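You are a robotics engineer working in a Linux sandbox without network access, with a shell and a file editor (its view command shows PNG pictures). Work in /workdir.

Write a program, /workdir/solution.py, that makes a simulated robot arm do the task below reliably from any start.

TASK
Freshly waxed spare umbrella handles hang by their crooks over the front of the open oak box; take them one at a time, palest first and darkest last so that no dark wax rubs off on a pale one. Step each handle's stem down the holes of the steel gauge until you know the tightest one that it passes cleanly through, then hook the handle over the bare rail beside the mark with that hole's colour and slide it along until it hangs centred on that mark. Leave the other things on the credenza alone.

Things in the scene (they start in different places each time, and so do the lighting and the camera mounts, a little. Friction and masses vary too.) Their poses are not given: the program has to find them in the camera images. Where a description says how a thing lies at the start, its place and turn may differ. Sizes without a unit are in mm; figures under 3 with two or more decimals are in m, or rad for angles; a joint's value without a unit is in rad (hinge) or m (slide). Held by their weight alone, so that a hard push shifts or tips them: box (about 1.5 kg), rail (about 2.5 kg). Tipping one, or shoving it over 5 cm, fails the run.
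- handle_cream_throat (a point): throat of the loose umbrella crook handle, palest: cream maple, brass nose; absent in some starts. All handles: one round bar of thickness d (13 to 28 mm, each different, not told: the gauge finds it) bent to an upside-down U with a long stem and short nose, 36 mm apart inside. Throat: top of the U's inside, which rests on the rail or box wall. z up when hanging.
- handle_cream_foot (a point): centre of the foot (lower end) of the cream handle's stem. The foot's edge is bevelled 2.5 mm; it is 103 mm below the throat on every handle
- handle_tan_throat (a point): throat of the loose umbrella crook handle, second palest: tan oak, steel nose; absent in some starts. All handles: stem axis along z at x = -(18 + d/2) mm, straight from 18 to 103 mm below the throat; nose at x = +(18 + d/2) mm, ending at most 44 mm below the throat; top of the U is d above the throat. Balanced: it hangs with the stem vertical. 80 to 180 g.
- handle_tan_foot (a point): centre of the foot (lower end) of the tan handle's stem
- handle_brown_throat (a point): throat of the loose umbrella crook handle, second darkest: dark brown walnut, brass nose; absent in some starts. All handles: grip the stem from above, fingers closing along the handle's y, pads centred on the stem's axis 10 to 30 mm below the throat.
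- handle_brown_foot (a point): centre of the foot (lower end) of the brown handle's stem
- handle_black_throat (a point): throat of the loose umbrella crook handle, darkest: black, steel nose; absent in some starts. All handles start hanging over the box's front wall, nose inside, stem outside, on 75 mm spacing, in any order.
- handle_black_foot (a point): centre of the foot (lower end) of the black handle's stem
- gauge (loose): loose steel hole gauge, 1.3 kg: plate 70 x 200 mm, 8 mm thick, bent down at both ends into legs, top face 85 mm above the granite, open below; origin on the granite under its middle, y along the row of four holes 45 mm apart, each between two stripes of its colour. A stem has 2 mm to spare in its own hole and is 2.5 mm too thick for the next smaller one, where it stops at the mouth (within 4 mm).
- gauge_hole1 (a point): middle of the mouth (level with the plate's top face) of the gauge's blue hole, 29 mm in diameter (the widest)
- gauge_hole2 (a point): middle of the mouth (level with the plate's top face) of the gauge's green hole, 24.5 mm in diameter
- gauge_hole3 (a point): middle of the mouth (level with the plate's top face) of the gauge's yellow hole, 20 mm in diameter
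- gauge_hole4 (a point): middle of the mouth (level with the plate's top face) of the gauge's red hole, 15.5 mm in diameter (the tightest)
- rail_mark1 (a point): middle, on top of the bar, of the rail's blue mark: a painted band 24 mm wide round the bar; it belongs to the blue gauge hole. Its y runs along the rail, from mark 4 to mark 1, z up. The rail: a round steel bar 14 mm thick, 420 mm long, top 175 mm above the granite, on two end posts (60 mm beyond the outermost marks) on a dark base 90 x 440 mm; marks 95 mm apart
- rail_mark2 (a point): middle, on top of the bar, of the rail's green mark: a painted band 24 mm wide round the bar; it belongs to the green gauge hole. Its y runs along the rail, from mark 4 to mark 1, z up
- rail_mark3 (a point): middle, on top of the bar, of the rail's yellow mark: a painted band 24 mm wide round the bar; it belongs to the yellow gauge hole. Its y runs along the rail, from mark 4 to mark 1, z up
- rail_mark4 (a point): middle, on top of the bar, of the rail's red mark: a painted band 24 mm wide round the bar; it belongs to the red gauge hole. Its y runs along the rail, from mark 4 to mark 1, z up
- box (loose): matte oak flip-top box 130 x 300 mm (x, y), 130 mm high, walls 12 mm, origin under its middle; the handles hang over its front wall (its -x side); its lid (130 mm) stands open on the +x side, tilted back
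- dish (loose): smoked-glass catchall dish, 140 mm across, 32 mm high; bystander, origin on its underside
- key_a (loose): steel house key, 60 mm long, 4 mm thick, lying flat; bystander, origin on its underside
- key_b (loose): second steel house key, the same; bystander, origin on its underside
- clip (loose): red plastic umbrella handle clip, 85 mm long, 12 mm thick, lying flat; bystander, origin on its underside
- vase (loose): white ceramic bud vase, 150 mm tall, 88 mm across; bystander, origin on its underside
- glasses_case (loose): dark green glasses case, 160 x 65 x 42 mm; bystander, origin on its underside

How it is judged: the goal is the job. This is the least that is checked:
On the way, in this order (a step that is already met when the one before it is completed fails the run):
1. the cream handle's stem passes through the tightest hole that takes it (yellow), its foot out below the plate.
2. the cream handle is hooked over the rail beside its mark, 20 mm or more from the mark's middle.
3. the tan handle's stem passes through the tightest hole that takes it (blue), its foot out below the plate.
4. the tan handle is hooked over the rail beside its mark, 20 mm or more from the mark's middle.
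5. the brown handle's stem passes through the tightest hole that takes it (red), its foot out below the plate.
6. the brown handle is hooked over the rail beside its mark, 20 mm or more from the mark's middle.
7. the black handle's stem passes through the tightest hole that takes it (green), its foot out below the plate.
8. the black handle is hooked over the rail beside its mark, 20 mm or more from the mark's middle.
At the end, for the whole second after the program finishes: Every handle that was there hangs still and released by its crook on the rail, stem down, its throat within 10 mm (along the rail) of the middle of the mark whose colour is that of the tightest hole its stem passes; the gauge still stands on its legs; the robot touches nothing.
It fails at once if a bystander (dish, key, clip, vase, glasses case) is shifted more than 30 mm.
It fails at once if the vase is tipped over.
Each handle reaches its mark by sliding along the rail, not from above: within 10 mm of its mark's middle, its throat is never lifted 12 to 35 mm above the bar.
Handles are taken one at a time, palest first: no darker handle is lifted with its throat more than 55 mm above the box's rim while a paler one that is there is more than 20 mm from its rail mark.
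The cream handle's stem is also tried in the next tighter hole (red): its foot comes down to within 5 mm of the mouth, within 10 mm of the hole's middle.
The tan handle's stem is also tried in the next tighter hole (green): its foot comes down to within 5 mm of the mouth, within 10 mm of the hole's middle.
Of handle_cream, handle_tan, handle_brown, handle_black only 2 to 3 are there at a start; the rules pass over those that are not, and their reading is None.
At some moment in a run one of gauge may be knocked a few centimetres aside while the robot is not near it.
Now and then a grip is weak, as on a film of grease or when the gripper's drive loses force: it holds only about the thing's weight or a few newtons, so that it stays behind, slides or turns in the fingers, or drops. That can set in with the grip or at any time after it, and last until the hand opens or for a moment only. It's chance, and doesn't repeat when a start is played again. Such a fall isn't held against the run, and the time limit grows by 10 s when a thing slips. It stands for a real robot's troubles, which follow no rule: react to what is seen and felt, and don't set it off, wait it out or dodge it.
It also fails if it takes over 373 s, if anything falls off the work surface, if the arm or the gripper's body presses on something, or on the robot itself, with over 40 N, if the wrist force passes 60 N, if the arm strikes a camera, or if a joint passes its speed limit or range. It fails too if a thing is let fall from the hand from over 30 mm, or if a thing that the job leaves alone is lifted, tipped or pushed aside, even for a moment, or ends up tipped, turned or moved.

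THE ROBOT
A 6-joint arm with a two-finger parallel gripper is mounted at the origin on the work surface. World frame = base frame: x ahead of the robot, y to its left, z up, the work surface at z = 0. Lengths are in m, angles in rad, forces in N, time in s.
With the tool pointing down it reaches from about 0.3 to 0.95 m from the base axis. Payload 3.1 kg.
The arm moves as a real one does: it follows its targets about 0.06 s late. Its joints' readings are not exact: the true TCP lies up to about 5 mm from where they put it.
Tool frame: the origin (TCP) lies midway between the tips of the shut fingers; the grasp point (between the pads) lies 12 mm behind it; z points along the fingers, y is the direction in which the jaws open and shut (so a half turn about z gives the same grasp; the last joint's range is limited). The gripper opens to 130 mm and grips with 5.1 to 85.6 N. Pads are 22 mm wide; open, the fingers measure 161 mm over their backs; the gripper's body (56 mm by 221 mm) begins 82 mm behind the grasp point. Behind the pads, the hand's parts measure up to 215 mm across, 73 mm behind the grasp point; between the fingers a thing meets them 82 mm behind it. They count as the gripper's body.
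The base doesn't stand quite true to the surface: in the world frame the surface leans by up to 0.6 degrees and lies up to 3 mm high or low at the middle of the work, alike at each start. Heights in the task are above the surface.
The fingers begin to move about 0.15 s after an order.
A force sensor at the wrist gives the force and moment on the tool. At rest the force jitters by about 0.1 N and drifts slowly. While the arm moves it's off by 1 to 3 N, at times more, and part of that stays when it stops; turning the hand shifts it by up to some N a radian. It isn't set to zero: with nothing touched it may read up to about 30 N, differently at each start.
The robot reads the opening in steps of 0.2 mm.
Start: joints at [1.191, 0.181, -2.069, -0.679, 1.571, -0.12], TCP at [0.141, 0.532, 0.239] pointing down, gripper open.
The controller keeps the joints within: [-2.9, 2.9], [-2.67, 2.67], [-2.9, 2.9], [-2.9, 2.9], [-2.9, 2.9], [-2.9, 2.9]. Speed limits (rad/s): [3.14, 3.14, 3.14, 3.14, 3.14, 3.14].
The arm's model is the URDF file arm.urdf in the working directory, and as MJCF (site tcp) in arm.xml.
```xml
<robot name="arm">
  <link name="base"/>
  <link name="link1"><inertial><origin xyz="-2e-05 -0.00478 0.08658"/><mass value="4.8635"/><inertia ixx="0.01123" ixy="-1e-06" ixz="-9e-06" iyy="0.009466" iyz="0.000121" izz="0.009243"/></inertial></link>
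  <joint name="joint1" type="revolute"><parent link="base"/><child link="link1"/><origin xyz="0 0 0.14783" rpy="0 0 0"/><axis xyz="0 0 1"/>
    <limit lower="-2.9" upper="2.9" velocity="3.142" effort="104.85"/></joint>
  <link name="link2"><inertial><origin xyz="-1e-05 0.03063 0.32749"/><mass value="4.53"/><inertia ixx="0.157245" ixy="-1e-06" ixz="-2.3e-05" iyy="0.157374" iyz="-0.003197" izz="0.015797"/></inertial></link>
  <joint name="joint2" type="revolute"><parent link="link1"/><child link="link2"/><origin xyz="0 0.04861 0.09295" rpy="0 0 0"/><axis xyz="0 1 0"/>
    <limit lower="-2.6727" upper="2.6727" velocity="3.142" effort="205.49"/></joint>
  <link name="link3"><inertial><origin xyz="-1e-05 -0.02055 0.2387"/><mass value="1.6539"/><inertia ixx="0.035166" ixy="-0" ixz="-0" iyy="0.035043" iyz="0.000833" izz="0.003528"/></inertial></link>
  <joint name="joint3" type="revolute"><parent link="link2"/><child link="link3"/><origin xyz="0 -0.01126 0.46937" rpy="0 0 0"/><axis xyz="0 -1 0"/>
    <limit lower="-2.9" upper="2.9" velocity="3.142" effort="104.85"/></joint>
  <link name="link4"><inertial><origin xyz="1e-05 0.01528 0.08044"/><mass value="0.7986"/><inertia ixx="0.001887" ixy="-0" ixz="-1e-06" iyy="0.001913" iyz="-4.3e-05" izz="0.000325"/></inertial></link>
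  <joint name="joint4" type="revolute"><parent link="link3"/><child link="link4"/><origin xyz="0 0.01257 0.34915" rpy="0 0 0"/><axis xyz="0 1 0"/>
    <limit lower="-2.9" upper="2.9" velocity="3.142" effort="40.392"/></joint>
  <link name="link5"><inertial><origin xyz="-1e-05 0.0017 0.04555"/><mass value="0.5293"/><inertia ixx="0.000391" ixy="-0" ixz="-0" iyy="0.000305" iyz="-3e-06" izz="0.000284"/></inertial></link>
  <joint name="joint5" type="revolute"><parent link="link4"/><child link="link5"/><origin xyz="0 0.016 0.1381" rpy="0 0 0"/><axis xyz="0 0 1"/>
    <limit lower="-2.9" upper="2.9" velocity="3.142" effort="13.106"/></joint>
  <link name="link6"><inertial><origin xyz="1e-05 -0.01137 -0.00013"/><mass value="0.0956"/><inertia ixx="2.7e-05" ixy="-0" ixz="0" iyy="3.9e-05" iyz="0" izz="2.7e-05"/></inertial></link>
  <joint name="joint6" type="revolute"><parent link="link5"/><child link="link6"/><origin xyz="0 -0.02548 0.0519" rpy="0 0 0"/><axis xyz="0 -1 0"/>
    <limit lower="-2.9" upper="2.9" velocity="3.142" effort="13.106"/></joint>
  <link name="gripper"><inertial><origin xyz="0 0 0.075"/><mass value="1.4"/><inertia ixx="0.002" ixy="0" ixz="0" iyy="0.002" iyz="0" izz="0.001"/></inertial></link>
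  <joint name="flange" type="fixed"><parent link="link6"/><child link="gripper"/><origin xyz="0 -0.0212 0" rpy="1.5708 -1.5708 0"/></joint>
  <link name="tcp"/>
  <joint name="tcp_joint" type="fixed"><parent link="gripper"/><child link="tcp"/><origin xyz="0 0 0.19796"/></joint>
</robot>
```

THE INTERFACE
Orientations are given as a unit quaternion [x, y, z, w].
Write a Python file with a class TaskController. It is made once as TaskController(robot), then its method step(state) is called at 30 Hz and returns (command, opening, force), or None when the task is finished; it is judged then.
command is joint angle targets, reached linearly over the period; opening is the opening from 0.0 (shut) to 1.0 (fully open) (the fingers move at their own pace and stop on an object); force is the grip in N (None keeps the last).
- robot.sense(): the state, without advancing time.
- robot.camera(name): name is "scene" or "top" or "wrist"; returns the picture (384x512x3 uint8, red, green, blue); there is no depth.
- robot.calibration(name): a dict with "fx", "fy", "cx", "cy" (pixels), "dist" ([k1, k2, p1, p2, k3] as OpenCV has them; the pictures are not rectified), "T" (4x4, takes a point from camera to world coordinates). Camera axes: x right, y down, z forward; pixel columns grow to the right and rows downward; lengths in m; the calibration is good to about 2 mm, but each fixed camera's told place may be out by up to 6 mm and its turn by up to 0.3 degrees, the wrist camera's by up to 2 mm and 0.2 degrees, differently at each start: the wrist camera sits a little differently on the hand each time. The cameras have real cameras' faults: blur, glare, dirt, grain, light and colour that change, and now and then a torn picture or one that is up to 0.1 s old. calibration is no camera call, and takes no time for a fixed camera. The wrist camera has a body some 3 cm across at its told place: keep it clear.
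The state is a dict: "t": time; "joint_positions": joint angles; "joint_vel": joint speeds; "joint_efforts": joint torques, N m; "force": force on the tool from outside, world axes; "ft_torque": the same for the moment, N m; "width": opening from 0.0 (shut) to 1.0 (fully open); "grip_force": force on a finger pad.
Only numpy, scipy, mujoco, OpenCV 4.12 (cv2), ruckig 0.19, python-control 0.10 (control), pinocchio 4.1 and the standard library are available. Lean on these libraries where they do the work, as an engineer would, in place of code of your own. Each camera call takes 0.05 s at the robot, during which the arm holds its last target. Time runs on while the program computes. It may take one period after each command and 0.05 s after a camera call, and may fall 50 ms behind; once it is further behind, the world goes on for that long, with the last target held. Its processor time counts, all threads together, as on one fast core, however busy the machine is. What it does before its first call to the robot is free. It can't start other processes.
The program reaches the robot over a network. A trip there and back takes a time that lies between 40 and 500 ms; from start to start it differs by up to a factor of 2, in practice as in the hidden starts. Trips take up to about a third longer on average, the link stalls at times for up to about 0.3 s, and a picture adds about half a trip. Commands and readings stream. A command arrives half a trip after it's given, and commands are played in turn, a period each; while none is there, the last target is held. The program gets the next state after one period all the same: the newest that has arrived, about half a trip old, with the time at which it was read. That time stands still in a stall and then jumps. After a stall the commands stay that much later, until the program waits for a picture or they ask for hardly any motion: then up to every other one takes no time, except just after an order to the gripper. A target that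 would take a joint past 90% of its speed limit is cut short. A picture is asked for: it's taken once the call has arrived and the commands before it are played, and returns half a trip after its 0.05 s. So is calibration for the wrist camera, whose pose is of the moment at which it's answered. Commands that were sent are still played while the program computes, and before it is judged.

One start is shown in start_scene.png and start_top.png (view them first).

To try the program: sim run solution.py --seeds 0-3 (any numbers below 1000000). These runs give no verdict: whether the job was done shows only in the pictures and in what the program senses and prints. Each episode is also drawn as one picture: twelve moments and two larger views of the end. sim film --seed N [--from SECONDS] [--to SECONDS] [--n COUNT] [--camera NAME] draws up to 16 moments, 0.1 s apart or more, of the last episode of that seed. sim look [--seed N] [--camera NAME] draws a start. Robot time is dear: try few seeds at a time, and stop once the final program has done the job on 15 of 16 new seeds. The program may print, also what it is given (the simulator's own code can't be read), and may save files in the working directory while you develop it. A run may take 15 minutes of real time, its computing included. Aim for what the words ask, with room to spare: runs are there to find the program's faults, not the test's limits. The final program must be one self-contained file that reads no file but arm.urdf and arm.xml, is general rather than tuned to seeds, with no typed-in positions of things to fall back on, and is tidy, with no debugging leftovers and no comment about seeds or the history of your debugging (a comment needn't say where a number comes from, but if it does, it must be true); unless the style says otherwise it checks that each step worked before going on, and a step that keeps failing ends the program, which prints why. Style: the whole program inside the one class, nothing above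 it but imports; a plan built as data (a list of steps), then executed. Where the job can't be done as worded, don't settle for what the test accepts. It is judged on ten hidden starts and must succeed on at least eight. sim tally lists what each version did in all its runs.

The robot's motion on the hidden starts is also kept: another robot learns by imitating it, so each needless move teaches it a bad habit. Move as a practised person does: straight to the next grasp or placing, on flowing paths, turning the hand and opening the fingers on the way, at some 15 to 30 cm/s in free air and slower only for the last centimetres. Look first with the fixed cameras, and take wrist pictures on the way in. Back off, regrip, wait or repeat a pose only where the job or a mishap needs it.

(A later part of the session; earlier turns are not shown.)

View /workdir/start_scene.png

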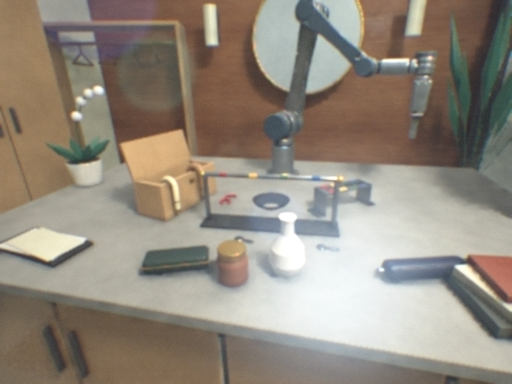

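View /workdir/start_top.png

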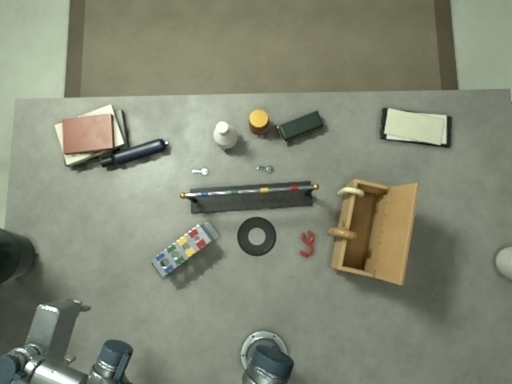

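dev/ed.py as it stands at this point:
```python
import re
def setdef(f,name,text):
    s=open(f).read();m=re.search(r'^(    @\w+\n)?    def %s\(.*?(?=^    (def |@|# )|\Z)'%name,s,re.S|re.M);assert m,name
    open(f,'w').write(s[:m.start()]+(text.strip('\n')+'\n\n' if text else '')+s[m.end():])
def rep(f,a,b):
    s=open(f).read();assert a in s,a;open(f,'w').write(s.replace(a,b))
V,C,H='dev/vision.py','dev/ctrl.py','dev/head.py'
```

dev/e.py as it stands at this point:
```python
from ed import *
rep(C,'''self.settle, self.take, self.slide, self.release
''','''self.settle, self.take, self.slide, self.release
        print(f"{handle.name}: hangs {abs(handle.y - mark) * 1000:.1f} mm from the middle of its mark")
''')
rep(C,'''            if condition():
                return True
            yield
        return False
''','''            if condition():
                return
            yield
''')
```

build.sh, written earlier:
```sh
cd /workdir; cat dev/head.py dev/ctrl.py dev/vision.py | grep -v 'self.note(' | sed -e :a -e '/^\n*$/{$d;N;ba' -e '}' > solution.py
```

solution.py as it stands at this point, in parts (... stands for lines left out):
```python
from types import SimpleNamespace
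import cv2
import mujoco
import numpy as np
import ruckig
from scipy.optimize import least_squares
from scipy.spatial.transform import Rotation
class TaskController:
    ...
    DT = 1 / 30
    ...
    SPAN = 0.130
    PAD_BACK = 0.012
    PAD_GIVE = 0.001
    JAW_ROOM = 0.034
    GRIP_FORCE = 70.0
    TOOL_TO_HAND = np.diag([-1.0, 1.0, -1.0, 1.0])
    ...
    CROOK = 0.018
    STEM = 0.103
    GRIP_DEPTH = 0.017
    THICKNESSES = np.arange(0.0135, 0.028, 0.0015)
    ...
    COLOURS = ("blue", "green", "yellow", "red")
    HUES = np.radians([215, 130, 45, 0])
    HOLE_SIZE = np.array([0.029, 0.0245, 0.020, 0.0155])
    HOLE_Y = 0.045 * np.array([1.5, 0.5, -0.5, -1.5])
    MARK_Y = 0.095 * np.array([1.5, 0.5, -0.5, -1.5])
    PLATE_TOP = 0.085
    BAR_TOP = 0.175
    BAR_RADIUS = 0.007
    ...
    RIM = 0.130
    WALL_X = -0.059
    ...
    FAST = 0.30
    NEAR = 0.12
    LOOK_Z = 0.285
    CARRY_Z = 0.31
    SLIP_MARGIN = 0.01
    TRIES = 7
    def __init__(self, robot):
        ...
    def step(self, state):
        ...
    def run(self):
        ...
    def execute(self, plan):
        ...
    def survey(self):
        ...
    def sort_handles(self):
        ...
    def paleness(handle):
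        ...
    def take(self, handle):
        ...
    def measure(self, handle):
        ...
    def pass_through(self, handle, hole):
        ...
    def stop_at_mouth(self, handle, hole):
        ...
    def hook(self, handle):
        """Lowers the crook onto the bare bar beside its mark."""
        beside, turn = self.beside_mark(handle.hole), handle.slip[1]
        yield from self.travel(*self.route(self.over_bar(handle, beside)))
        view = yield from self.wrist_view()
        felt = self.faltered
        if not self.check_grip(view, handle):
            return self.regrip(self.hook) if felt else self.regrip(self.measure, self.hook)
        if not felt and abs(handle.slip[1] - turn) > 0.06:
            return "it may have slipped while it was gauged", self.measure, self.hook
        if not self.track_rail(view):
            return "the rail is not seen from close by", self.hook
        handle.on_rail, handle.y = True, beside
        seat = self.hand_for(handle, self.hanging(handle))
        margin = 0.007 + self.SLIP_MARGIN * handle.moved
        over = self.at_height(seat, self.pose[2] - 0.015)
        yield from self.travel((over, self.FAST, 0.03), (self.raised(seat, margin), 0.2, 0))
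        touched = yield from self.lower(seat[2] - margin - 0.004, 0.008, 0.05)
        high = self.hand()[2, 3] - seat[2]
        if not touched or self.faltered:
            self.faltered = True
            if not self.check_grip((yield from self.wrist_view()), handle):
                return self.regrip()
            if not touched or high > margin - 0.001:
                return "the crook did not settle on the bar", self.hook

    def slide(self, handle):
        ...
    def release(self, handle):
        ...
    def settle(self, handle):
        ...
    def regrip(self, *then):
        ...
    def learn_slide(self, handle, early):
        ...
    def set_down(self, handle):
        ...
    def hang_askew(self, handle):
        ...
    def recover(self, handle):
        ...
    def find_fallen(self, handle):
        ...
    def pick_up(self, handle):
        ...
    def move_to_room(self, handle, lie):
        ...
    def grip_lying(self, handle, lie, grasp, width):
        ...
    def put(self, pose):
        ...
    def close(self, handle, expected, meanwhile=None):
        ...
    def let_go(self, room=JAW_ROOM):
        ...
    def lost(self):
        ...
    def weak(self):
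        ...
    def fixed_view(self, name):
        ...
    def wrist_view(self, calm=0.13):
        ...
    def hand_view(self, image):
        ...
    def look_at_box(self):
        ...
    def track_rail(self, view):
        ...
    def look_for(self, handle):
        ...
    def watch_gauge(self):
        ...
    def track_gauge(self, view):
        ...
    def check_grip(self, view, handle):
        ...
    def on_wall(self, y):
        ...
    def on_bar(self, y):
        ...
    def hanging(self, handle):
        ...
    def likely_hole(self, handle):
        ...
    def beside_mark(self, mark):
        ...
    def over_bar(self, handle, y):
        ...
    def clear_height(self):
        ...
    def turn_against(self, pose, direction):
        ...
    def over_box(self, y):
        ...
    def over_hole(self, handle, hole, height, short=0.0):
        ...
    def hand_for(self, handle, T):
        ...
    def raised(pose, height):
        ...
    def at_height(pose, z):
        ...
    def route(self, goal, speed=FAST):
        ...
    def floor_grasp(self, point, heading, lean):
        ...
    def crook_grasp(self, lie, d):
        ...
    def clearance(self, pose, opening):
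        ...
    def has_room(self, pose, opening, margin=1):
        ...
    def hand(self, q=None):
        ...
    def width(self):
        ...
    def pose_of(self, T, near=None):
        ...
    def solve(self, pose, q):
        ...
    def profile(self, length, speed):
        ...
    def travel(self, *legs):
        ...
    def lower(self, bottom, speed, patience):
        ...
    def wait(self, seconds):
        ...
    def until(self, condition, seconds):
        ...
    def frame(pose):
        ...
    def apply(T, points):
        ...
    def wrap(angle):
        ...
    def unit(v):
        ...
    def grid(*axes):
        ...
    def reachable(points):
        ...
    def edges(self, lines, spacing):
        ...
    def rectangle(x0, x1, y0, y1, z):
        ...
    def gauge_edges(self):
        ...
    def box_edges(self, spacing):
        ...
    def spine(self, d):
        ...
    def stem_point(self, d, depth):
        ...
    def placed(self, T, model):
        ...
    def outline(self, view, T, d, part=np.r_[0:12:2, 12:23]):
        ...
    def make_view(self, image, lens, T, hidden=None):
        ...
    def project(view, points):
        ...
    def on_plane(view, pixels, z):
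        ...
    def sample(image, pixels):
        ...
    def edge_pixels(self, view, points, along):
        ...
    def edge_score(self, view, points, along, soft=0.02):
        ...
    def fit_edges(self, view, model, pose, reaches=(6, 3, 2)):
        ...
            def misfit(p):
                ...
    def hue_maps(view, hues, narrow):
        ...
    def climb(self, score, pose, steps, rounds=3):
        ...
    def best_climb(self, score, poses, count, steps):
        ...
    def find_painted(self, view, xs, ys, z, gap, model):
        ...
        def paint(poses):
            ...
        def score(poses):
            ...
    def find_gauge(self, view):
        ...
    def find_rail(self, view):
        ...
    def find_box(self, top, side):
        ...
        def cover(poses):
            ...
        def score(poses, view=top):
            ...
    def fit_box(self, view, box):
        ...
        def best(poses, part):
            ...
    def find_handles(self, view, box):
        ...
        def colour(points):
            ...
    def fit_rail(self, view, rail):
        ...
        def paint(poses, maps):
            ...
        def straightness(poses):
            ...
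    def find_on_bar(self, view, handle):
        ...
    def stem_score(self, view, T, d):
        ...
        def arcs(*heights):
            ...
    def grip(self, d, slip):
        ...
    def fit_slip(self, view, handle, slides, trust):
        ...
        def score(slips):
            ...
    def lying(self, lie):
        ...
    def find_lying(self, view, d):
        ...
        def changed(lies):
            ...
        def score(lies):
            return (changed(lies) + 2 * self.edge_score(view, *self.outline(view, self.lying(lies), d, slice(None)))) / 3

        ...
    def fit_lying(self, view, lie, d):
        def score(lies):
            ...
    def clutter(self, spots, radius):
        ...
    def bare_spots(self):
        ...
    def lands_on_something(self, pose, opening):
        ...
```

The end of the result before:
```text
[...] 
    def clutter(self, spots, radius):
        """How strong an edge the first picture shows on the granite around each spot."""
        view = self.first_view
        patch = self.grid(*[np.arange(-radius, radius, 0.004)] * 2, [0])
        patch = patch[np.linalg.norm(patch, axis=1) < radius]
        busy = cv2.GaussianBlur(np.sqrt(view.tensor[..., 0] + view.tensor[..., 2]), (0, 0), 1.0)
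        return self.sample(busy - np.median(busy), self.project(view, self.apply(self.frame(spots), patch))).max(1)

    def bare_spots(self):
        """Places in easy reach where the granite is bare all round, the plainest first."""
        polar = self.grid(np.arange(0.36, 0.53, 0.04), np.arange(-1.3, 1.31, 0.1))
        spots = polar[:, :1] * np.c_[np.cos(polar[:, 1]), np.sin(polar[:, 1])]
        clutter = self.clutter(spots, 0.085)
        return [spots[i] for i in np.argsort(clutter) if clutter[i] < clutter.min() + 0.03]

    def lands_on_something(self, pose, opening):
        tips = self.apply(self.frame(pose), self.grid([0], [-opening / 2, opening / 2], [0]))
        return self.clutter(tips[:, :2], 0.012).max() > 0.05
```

```bash
cd /workdir; cat > dev/e.py <<'E'
from ed import *
rep(C,"                return self.regrip()\n","                return self.regrip(self.hook) if self.lost() else self.regrip()\n")
rep(V,"            return (changed(lies) + 2 * self.edge_score(view, *self.outline(view, self.lying(lies), d, slice(None)))) / 3","            return (changed(lies) + 2 * self.lying_score(view, lies, d)) / 3")
setdef(V,'fit_lying','''
    def lying_score(self, view, lies, d):
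        return self.edge_score(view, *self.outline(view, self.lying(lies), d, slice(None)))

    def fit_lying(self, view, lie, d):
        """Refines a lie on a wrist picture, trying every heading and both sides."""
        shifts = np.arange(-0.024, 0.025, 0.003)
        lies = lie + self.grid(shifts, shifts, [0], np.radians(np.arange(0, 360, 5)), [0], [0, np.pi])
        return self.best_climb(lambda p: self.lying_score(view, p, d), lies, 6, (0.0015, 0.0015, 0, 0.03, 0, 0))
''')
E
python dev/e.py; sh dev/build.sh; md5sum solution.py; time sim run solution.py --seeds 100-107 | tee dev/final1.log
```

```text
7e68967ef2e9b0a5149ae493112ac5c2  solution.py
seed 100: ran (71.82 s, 1.8 s of it while the program computed)
  peaks (forces smoothed over 0.04 s; joint_speed as a share of its limit): {'wrist_N': 12.14, 'joint_speed': 0.5}
  printed:
    handle 1: the tightest hole it passes is yellow
    handle 1: hangs 1.0 mm from the middle of its mark
    handle 2: the tightest hole it passes is blue
    handle 2: hangs 2.0 mm from the middle of its mark
    handle 3: the tightest hole it passes is green
    handle 3: hangs 2.0 mm from the middle of its mark
    Done: every handle hangs on its mark.
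seed 101: ran (49.89 s, 1.37 s of it while the program computed)
  peaks (forces smoothed over 0.04 s; joint_speed as a share of its limit): {'wrist_N': 13.86, 'joint_speed': 0.4}
  printed:
    handle 1: the tightest hole it passes is yellow
    handle 1: hangs 0.5 mm from the middle of its mark
    handle 2: the tightest hole it passes is red
    handle 2: hangs 0.0 mm from the middle of its mark
    Done: every handle hangs on its mark.
seed 102: ran (52.78 s, 1.33 s of it while the program computed)
  peaks (forces smoothed over 0.04 s; joint_speed as a share of its limit): {'wrist_N': 15.12, 'joint_speed': 0.61}
  printed:
    handle 1: the tightest hole it passes is red
    handle 1: hangs 1.5 mm from the middle of its mark
    handle 2: the tightest hole it passes is green
    handle 2: hangs 0.5 mm from the middle of its mark
    Done: every handle hangs on its mark.
seed 103: ran (44.76 s, 1.17 s of it while the program computed)
  peaks (forces smoothed over 0.04 s; joint_speed as a share of its limit): {'wrist_N': 14.46, 'joint_speed': 0.53}
  printed:
    handle 1: the tightest hole it passes is yellow
    handle 1: hangs 1.5 mm from the middle of its mark
    handle 2: the tightest hole it passes is red
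    handle 2: hangs 0.5 mm from the middle of its mark
    Done: every handle hangs on its mark.
seed 104: ran (72.14 s, 1.72 s of it while the program computed)
  peaks (forces smoothed over 0.04 s; joint_speed as a share of its limit): {'wrist_N': 14.66, 'joint_speed': 0.49}
  printed:
    handle 1: the tightest hole it passes is yellow
    handle 1: hangs 1.5 mm from the middle of its mark
    handle 2: the tightest hole it passes is blue
    handle 2: hangs 1.5 mm from the middle of its mark
    handle 3: the tightest hole it passes is red
    handle 3: hangs 1.0 mm from the middle of its mark
    Done: every handle hangs on its mark.
seed 105: ran (51.3 s, 1.1 s of it while the program computed)
  peaks (forces smoothed over 0.04 s; joint_speed as a share of its limit): {'wrist_N': 12.31, 'joint_speed': 0.5}
  printed:
    handle 1: the tightest hole it passes is yellow
    handle 1: hangs 0.5 mm from the middle of its mark
    handle 2: the tightest hole it passes is blue
    handle 2: hangs 0.5 mm from the middle of its mark
    Done: every handle hangs on its mark.
seed 106: ran (49.93 s, 0.75 s of it while the program computed)
  peaks (forces smoothed over 0.04 s; joint_speed as a share of its limit): {'wrist_N': 20.43, 'joint_speed': 0.5}
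  printed:
    handle 1: the tightest hole it passes is yellow
    handle 1: hangs 2.0 mm from the middle of its mark
    handle 2: the tightest hole it passes is blue
    handle 2: hangs 2.0 mm from the middle of its mark
    Done: every handle hangs on its mark.
seed 107: ran (64.25 s, 1.41 s of it while the program computed)
  peaks (forces smoothed over 0.04 s; joint_speed as a share of its limit): {'wrist_N': 19.61, 'joint_speed': 0.52}
  printed:
    handle 1: the tightest hole it passes is yellow
    handle 1: hangs 2.5 mm from the middle of its mark
    41.6 s, measure (handle 2): the reading is in doubt
    handle 2: the tightest hole it passes is blue
    handle 2: hangs 1.0 mm from the middle of its mark
    Done: every handle hangs on its mark.
seed 100 drawn, picture: /workdir/pics/film_58_100.png
seed 101 drawn, picture: /workdir/pics/film_58_101.png
seed 102 drawn, picture: /workdir/pics/film_58_102.png
seed 103 drawn, picture: /workdir/pics/film_58_103.png
seed 104 drawn, picture: /workdir/pics/film_58_104.png
seed 105 drawn, picture: /workdir/pics/film_58_105.png
seed 106 drawn, picture: /workdir/pics/film_58_106.png
seed 107 drawn, picture: /workdir/pics/film_58_107.png
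8 run

real	7m17.881s
user	0m0.053s
sys	0m0.035s
```

```bash
cd /workdir; cat > dev/ends.py <<'E'
import cv2,sys,re,numpy as np
F=re.findall(r'picture: (\S+)',open(sys.argv[1]).read());A=[]
for f in F:
    im=cv2.imread(f)[675:];A.append(cv2.putText(np.hstack([im[:340,:600],im[90:430,130:530]]),f[-7:-4],(5,330),0,.9,(0,255,0),2))
cv2.imwrite('dev/a.png',np.vstack([np.hstack(A[i:i+2]) for i in range(0,len(A),2)]))
E
python dev/ends.py dev/final1.log
```

View /workdir/dev/a.png

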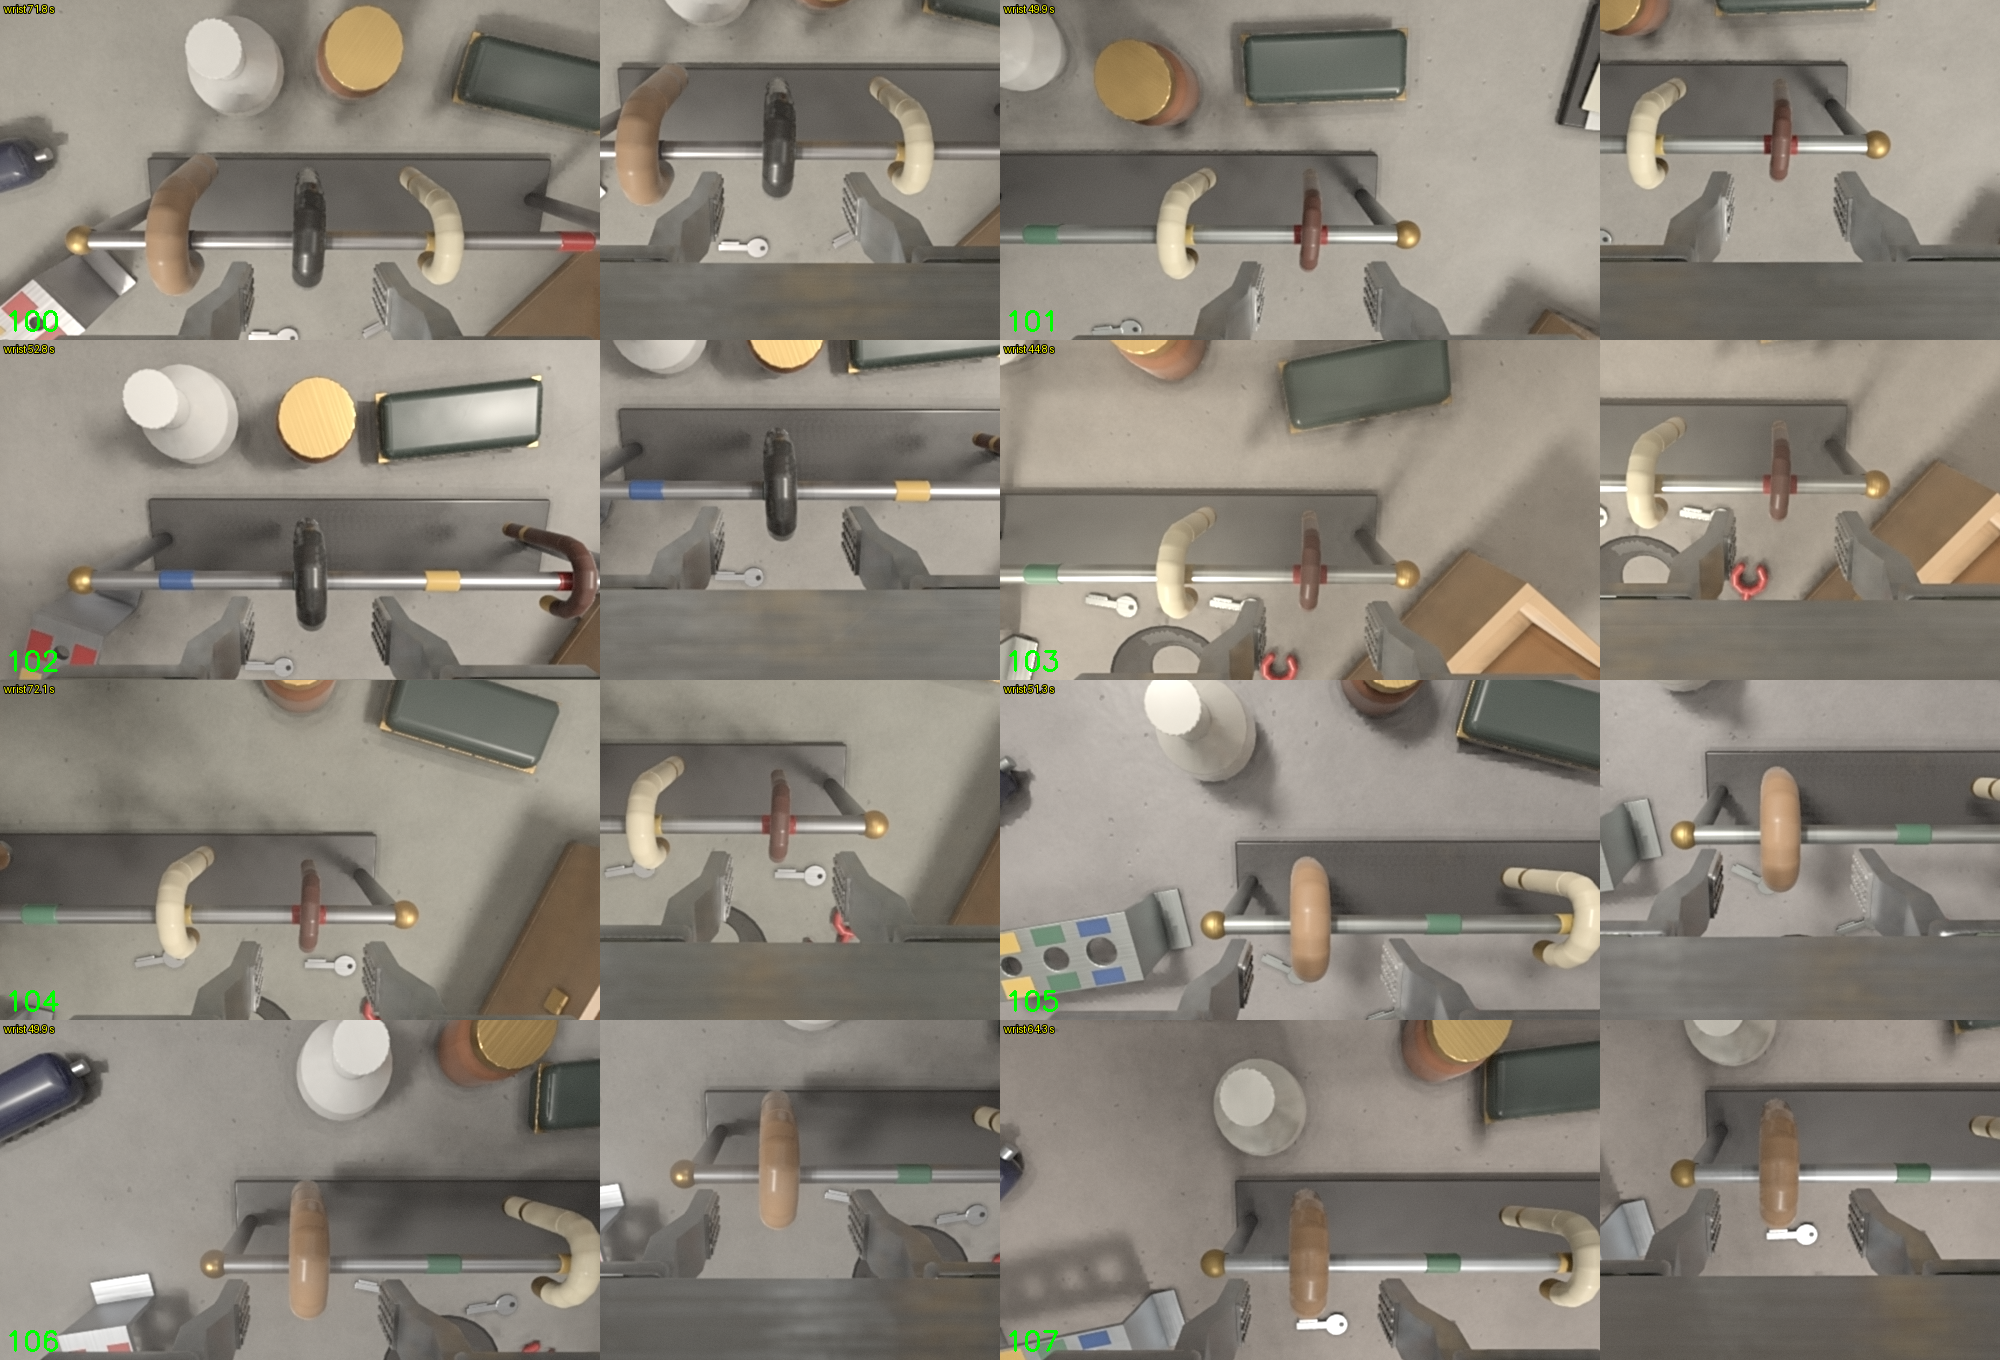

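```bash
cd /workdir && cat dev/ends.py && md5sum solution.py && cat dev/final1.log
```

```text
import cv2,sys,re,numpy as np
F=re.findall(r'picture: (\S+)',open(sys.argv[1]).read());A=[]
for f in F:
    im=cv2.imread(f)[675:];A.append(cv2.putText(np.hstack([im[:340,:600],im[90:430,130:530]]),f[-7:-4],(5,330),0,.9,(0,255,0),2))
cv2.imwrite('dev/a.png',np.vstack([np.hstack(A[i:i+2]) for i in range(0,len(A),2)]))
7e68967ef2e9b0a5149ae493112ac5c2  solution.py
seed 100: ran (71.82 s, 1.8 s of it while the program computed)
  peaks (forces smoothed over 0.04 s; joint_speed as a share of its limit): {'wrist_N': 12.14, 'joint_speed': 0.5}
  printed:
    handle 1: the tightest hole it passes is yellow
    handle 1: hangs 1.0 mm from the middle of its mark
    handle 2: the tightest hole it passes is blue
    handle 2: hangs 2.0 mm from the middle of its mark
    handle 3: the tightest hole it passes is green
    handle 3: hangs 2.0 mm from the middle of its mark
    Done: every handle hangs on its mark.
seed 101: ran (49.89 s, 1.37 s of it while the program computed)
  peaks (forces smoothed over 0.04 s; joint_speed as a share of its limit): {'wrist_N': 13.86, 'joint_speed': 0.4}
  printed:
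    handle 1: the tightest hole it passes is yellow
    handle 1: hangs 0.5 mm from the middle of its mark
    handle 2: the tightest hole it passes is red
    handle 2: hangs 0.0 mm from the middle of its mark
    Done: every handle hangs on its mark.
seed 102: ran (52.78 s, 1.33 s of it while the program computed)
  peaks (forces smoothed over 0.04 s; joint_speed as a share of its limit): {'wrist_N': 15.12, 'joint_speed': 0.61}
  printed:
    handle 1: the tightest hole it passes is red
    handle 1: hangs 1.5 mm from the middle of its mark
    handle 2: the tightest hole it passes is green
    handle 2: hangs 0.5 mm from the middle of its mark
    Done: every handle hangs on its mark.
seed 103: ran (44.76 s, 1.17 s of it while the program computed)
  peaks (forces smoothed over 0.04 s; joint_speed as a share of its limit): {'wrist_N': 14.46, 'joint_speed': 0.53}
  printed:
    handle 1: the tightest hole it passes is yellow
    handle 1: hangs 1.5 mm from the middle of its mark
    handle 2: the tightest hole it passes is red
    handle 2: hangs 0.5 mm from the middle of its mark
    Done: every handle hangs on its mark.
seed 104: ran (72.14 s, 1.72 s of it while the program computed)
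  peaks (forces smoothed over 0.04 s; joint_speed as a share of its limit): {'wrist_N': 14.66, 'joint_speed': 0.49}
  printed:
    handle 1: the tightest hole it passes is yellow
    handle 1: hangs 1.5 mm from the middle of its mark
    handle 2: the tightest hole it passes is blue
    handle 2: hangs 1.5 mm from the middle of its mark
    handle 3: the tightest hole it passes is red
    handle 3: hangs 1.0 mm from the middle of its mark
    Done: every handle hangs on its mark.
seed 105: ran (51.3 s, 1.1 s of it while the program computed)
  peaks (forces smoothed over 0.04 s; joint_speed as a share of its limit): {'wrist_N': 12.31, 'joint_speed': 0.5}
  printed:
    handle 1: the tightest hole it passes is yellow
    handle 1: hangs 0.5 mm from the middle of its mark
    handle 2: the tightest hole it passes is blue
    handle 2: hangs 0.5 mm from the middle of its mark
    Done: every handle hangs on its mark.
seed 106: ran (49.93 s, 0.75 s of it while the program computed)
  peaks (forces smoothed over 0.04 s; joint_speed as a share of its limit): {'wrist_N': 20.43, 'joint_speed': 0.5}
  printed:
    handle 1: the tightest hole it passes is yellow
    handle 1: hangs 2.0 mm from the middle of its mark
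    handle 2: the tightest hole it passes is blue
    handle 2: hangs 2.0 mm from the middle of its mark
    Done: every handle hangs on its mark.
seed 107: ran (64.25 s, 1.41 s of it while the program computed)
  peaks (forces smoothed over 0.04 s; joint_speed as a share of its limit): {'wrist_N': 19.61, 'joint_speed': 0.52}
  printed:
    handle 1: the tightest hole it passes is yellow
    handle 1: hangs 2.5 mm from the middle of its mark
    41.6 s, measure (handle 2): the reading is in doubt
    handle 2: the tightest hole it passes is blue
    handle 2: hangs 1.0 mm from the middle of its mark
    Done: every handle hangs on its mark.
seed 100 drawn, picture: /workdir/pics/film_58_100.png
seed 101 drawn, picture: /workdir/pics/film_58_101.png
seed 102 drawn, picture: /workdir/pics/film_58_102.png
seed 103 drawn, picture: /workdir/pics/film_58_103.png
seed 104 drawn, picture: /workdir/pics/film_58_104.png
seed 105 drawn, picture: /workdir/pics/film_58_105.png
seed 106 drawn, picture: /workdir/pics/film_58_106.png
seed 107 drawn, picture: /workdir/pics/film_58_107.png
8 run
```

```bash
cd /workdir && sed -i 's/130:530/730:1130/' dev/ends.py && python dev/ends.py dev/final1.log
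```

View /workdir/dev/a.png

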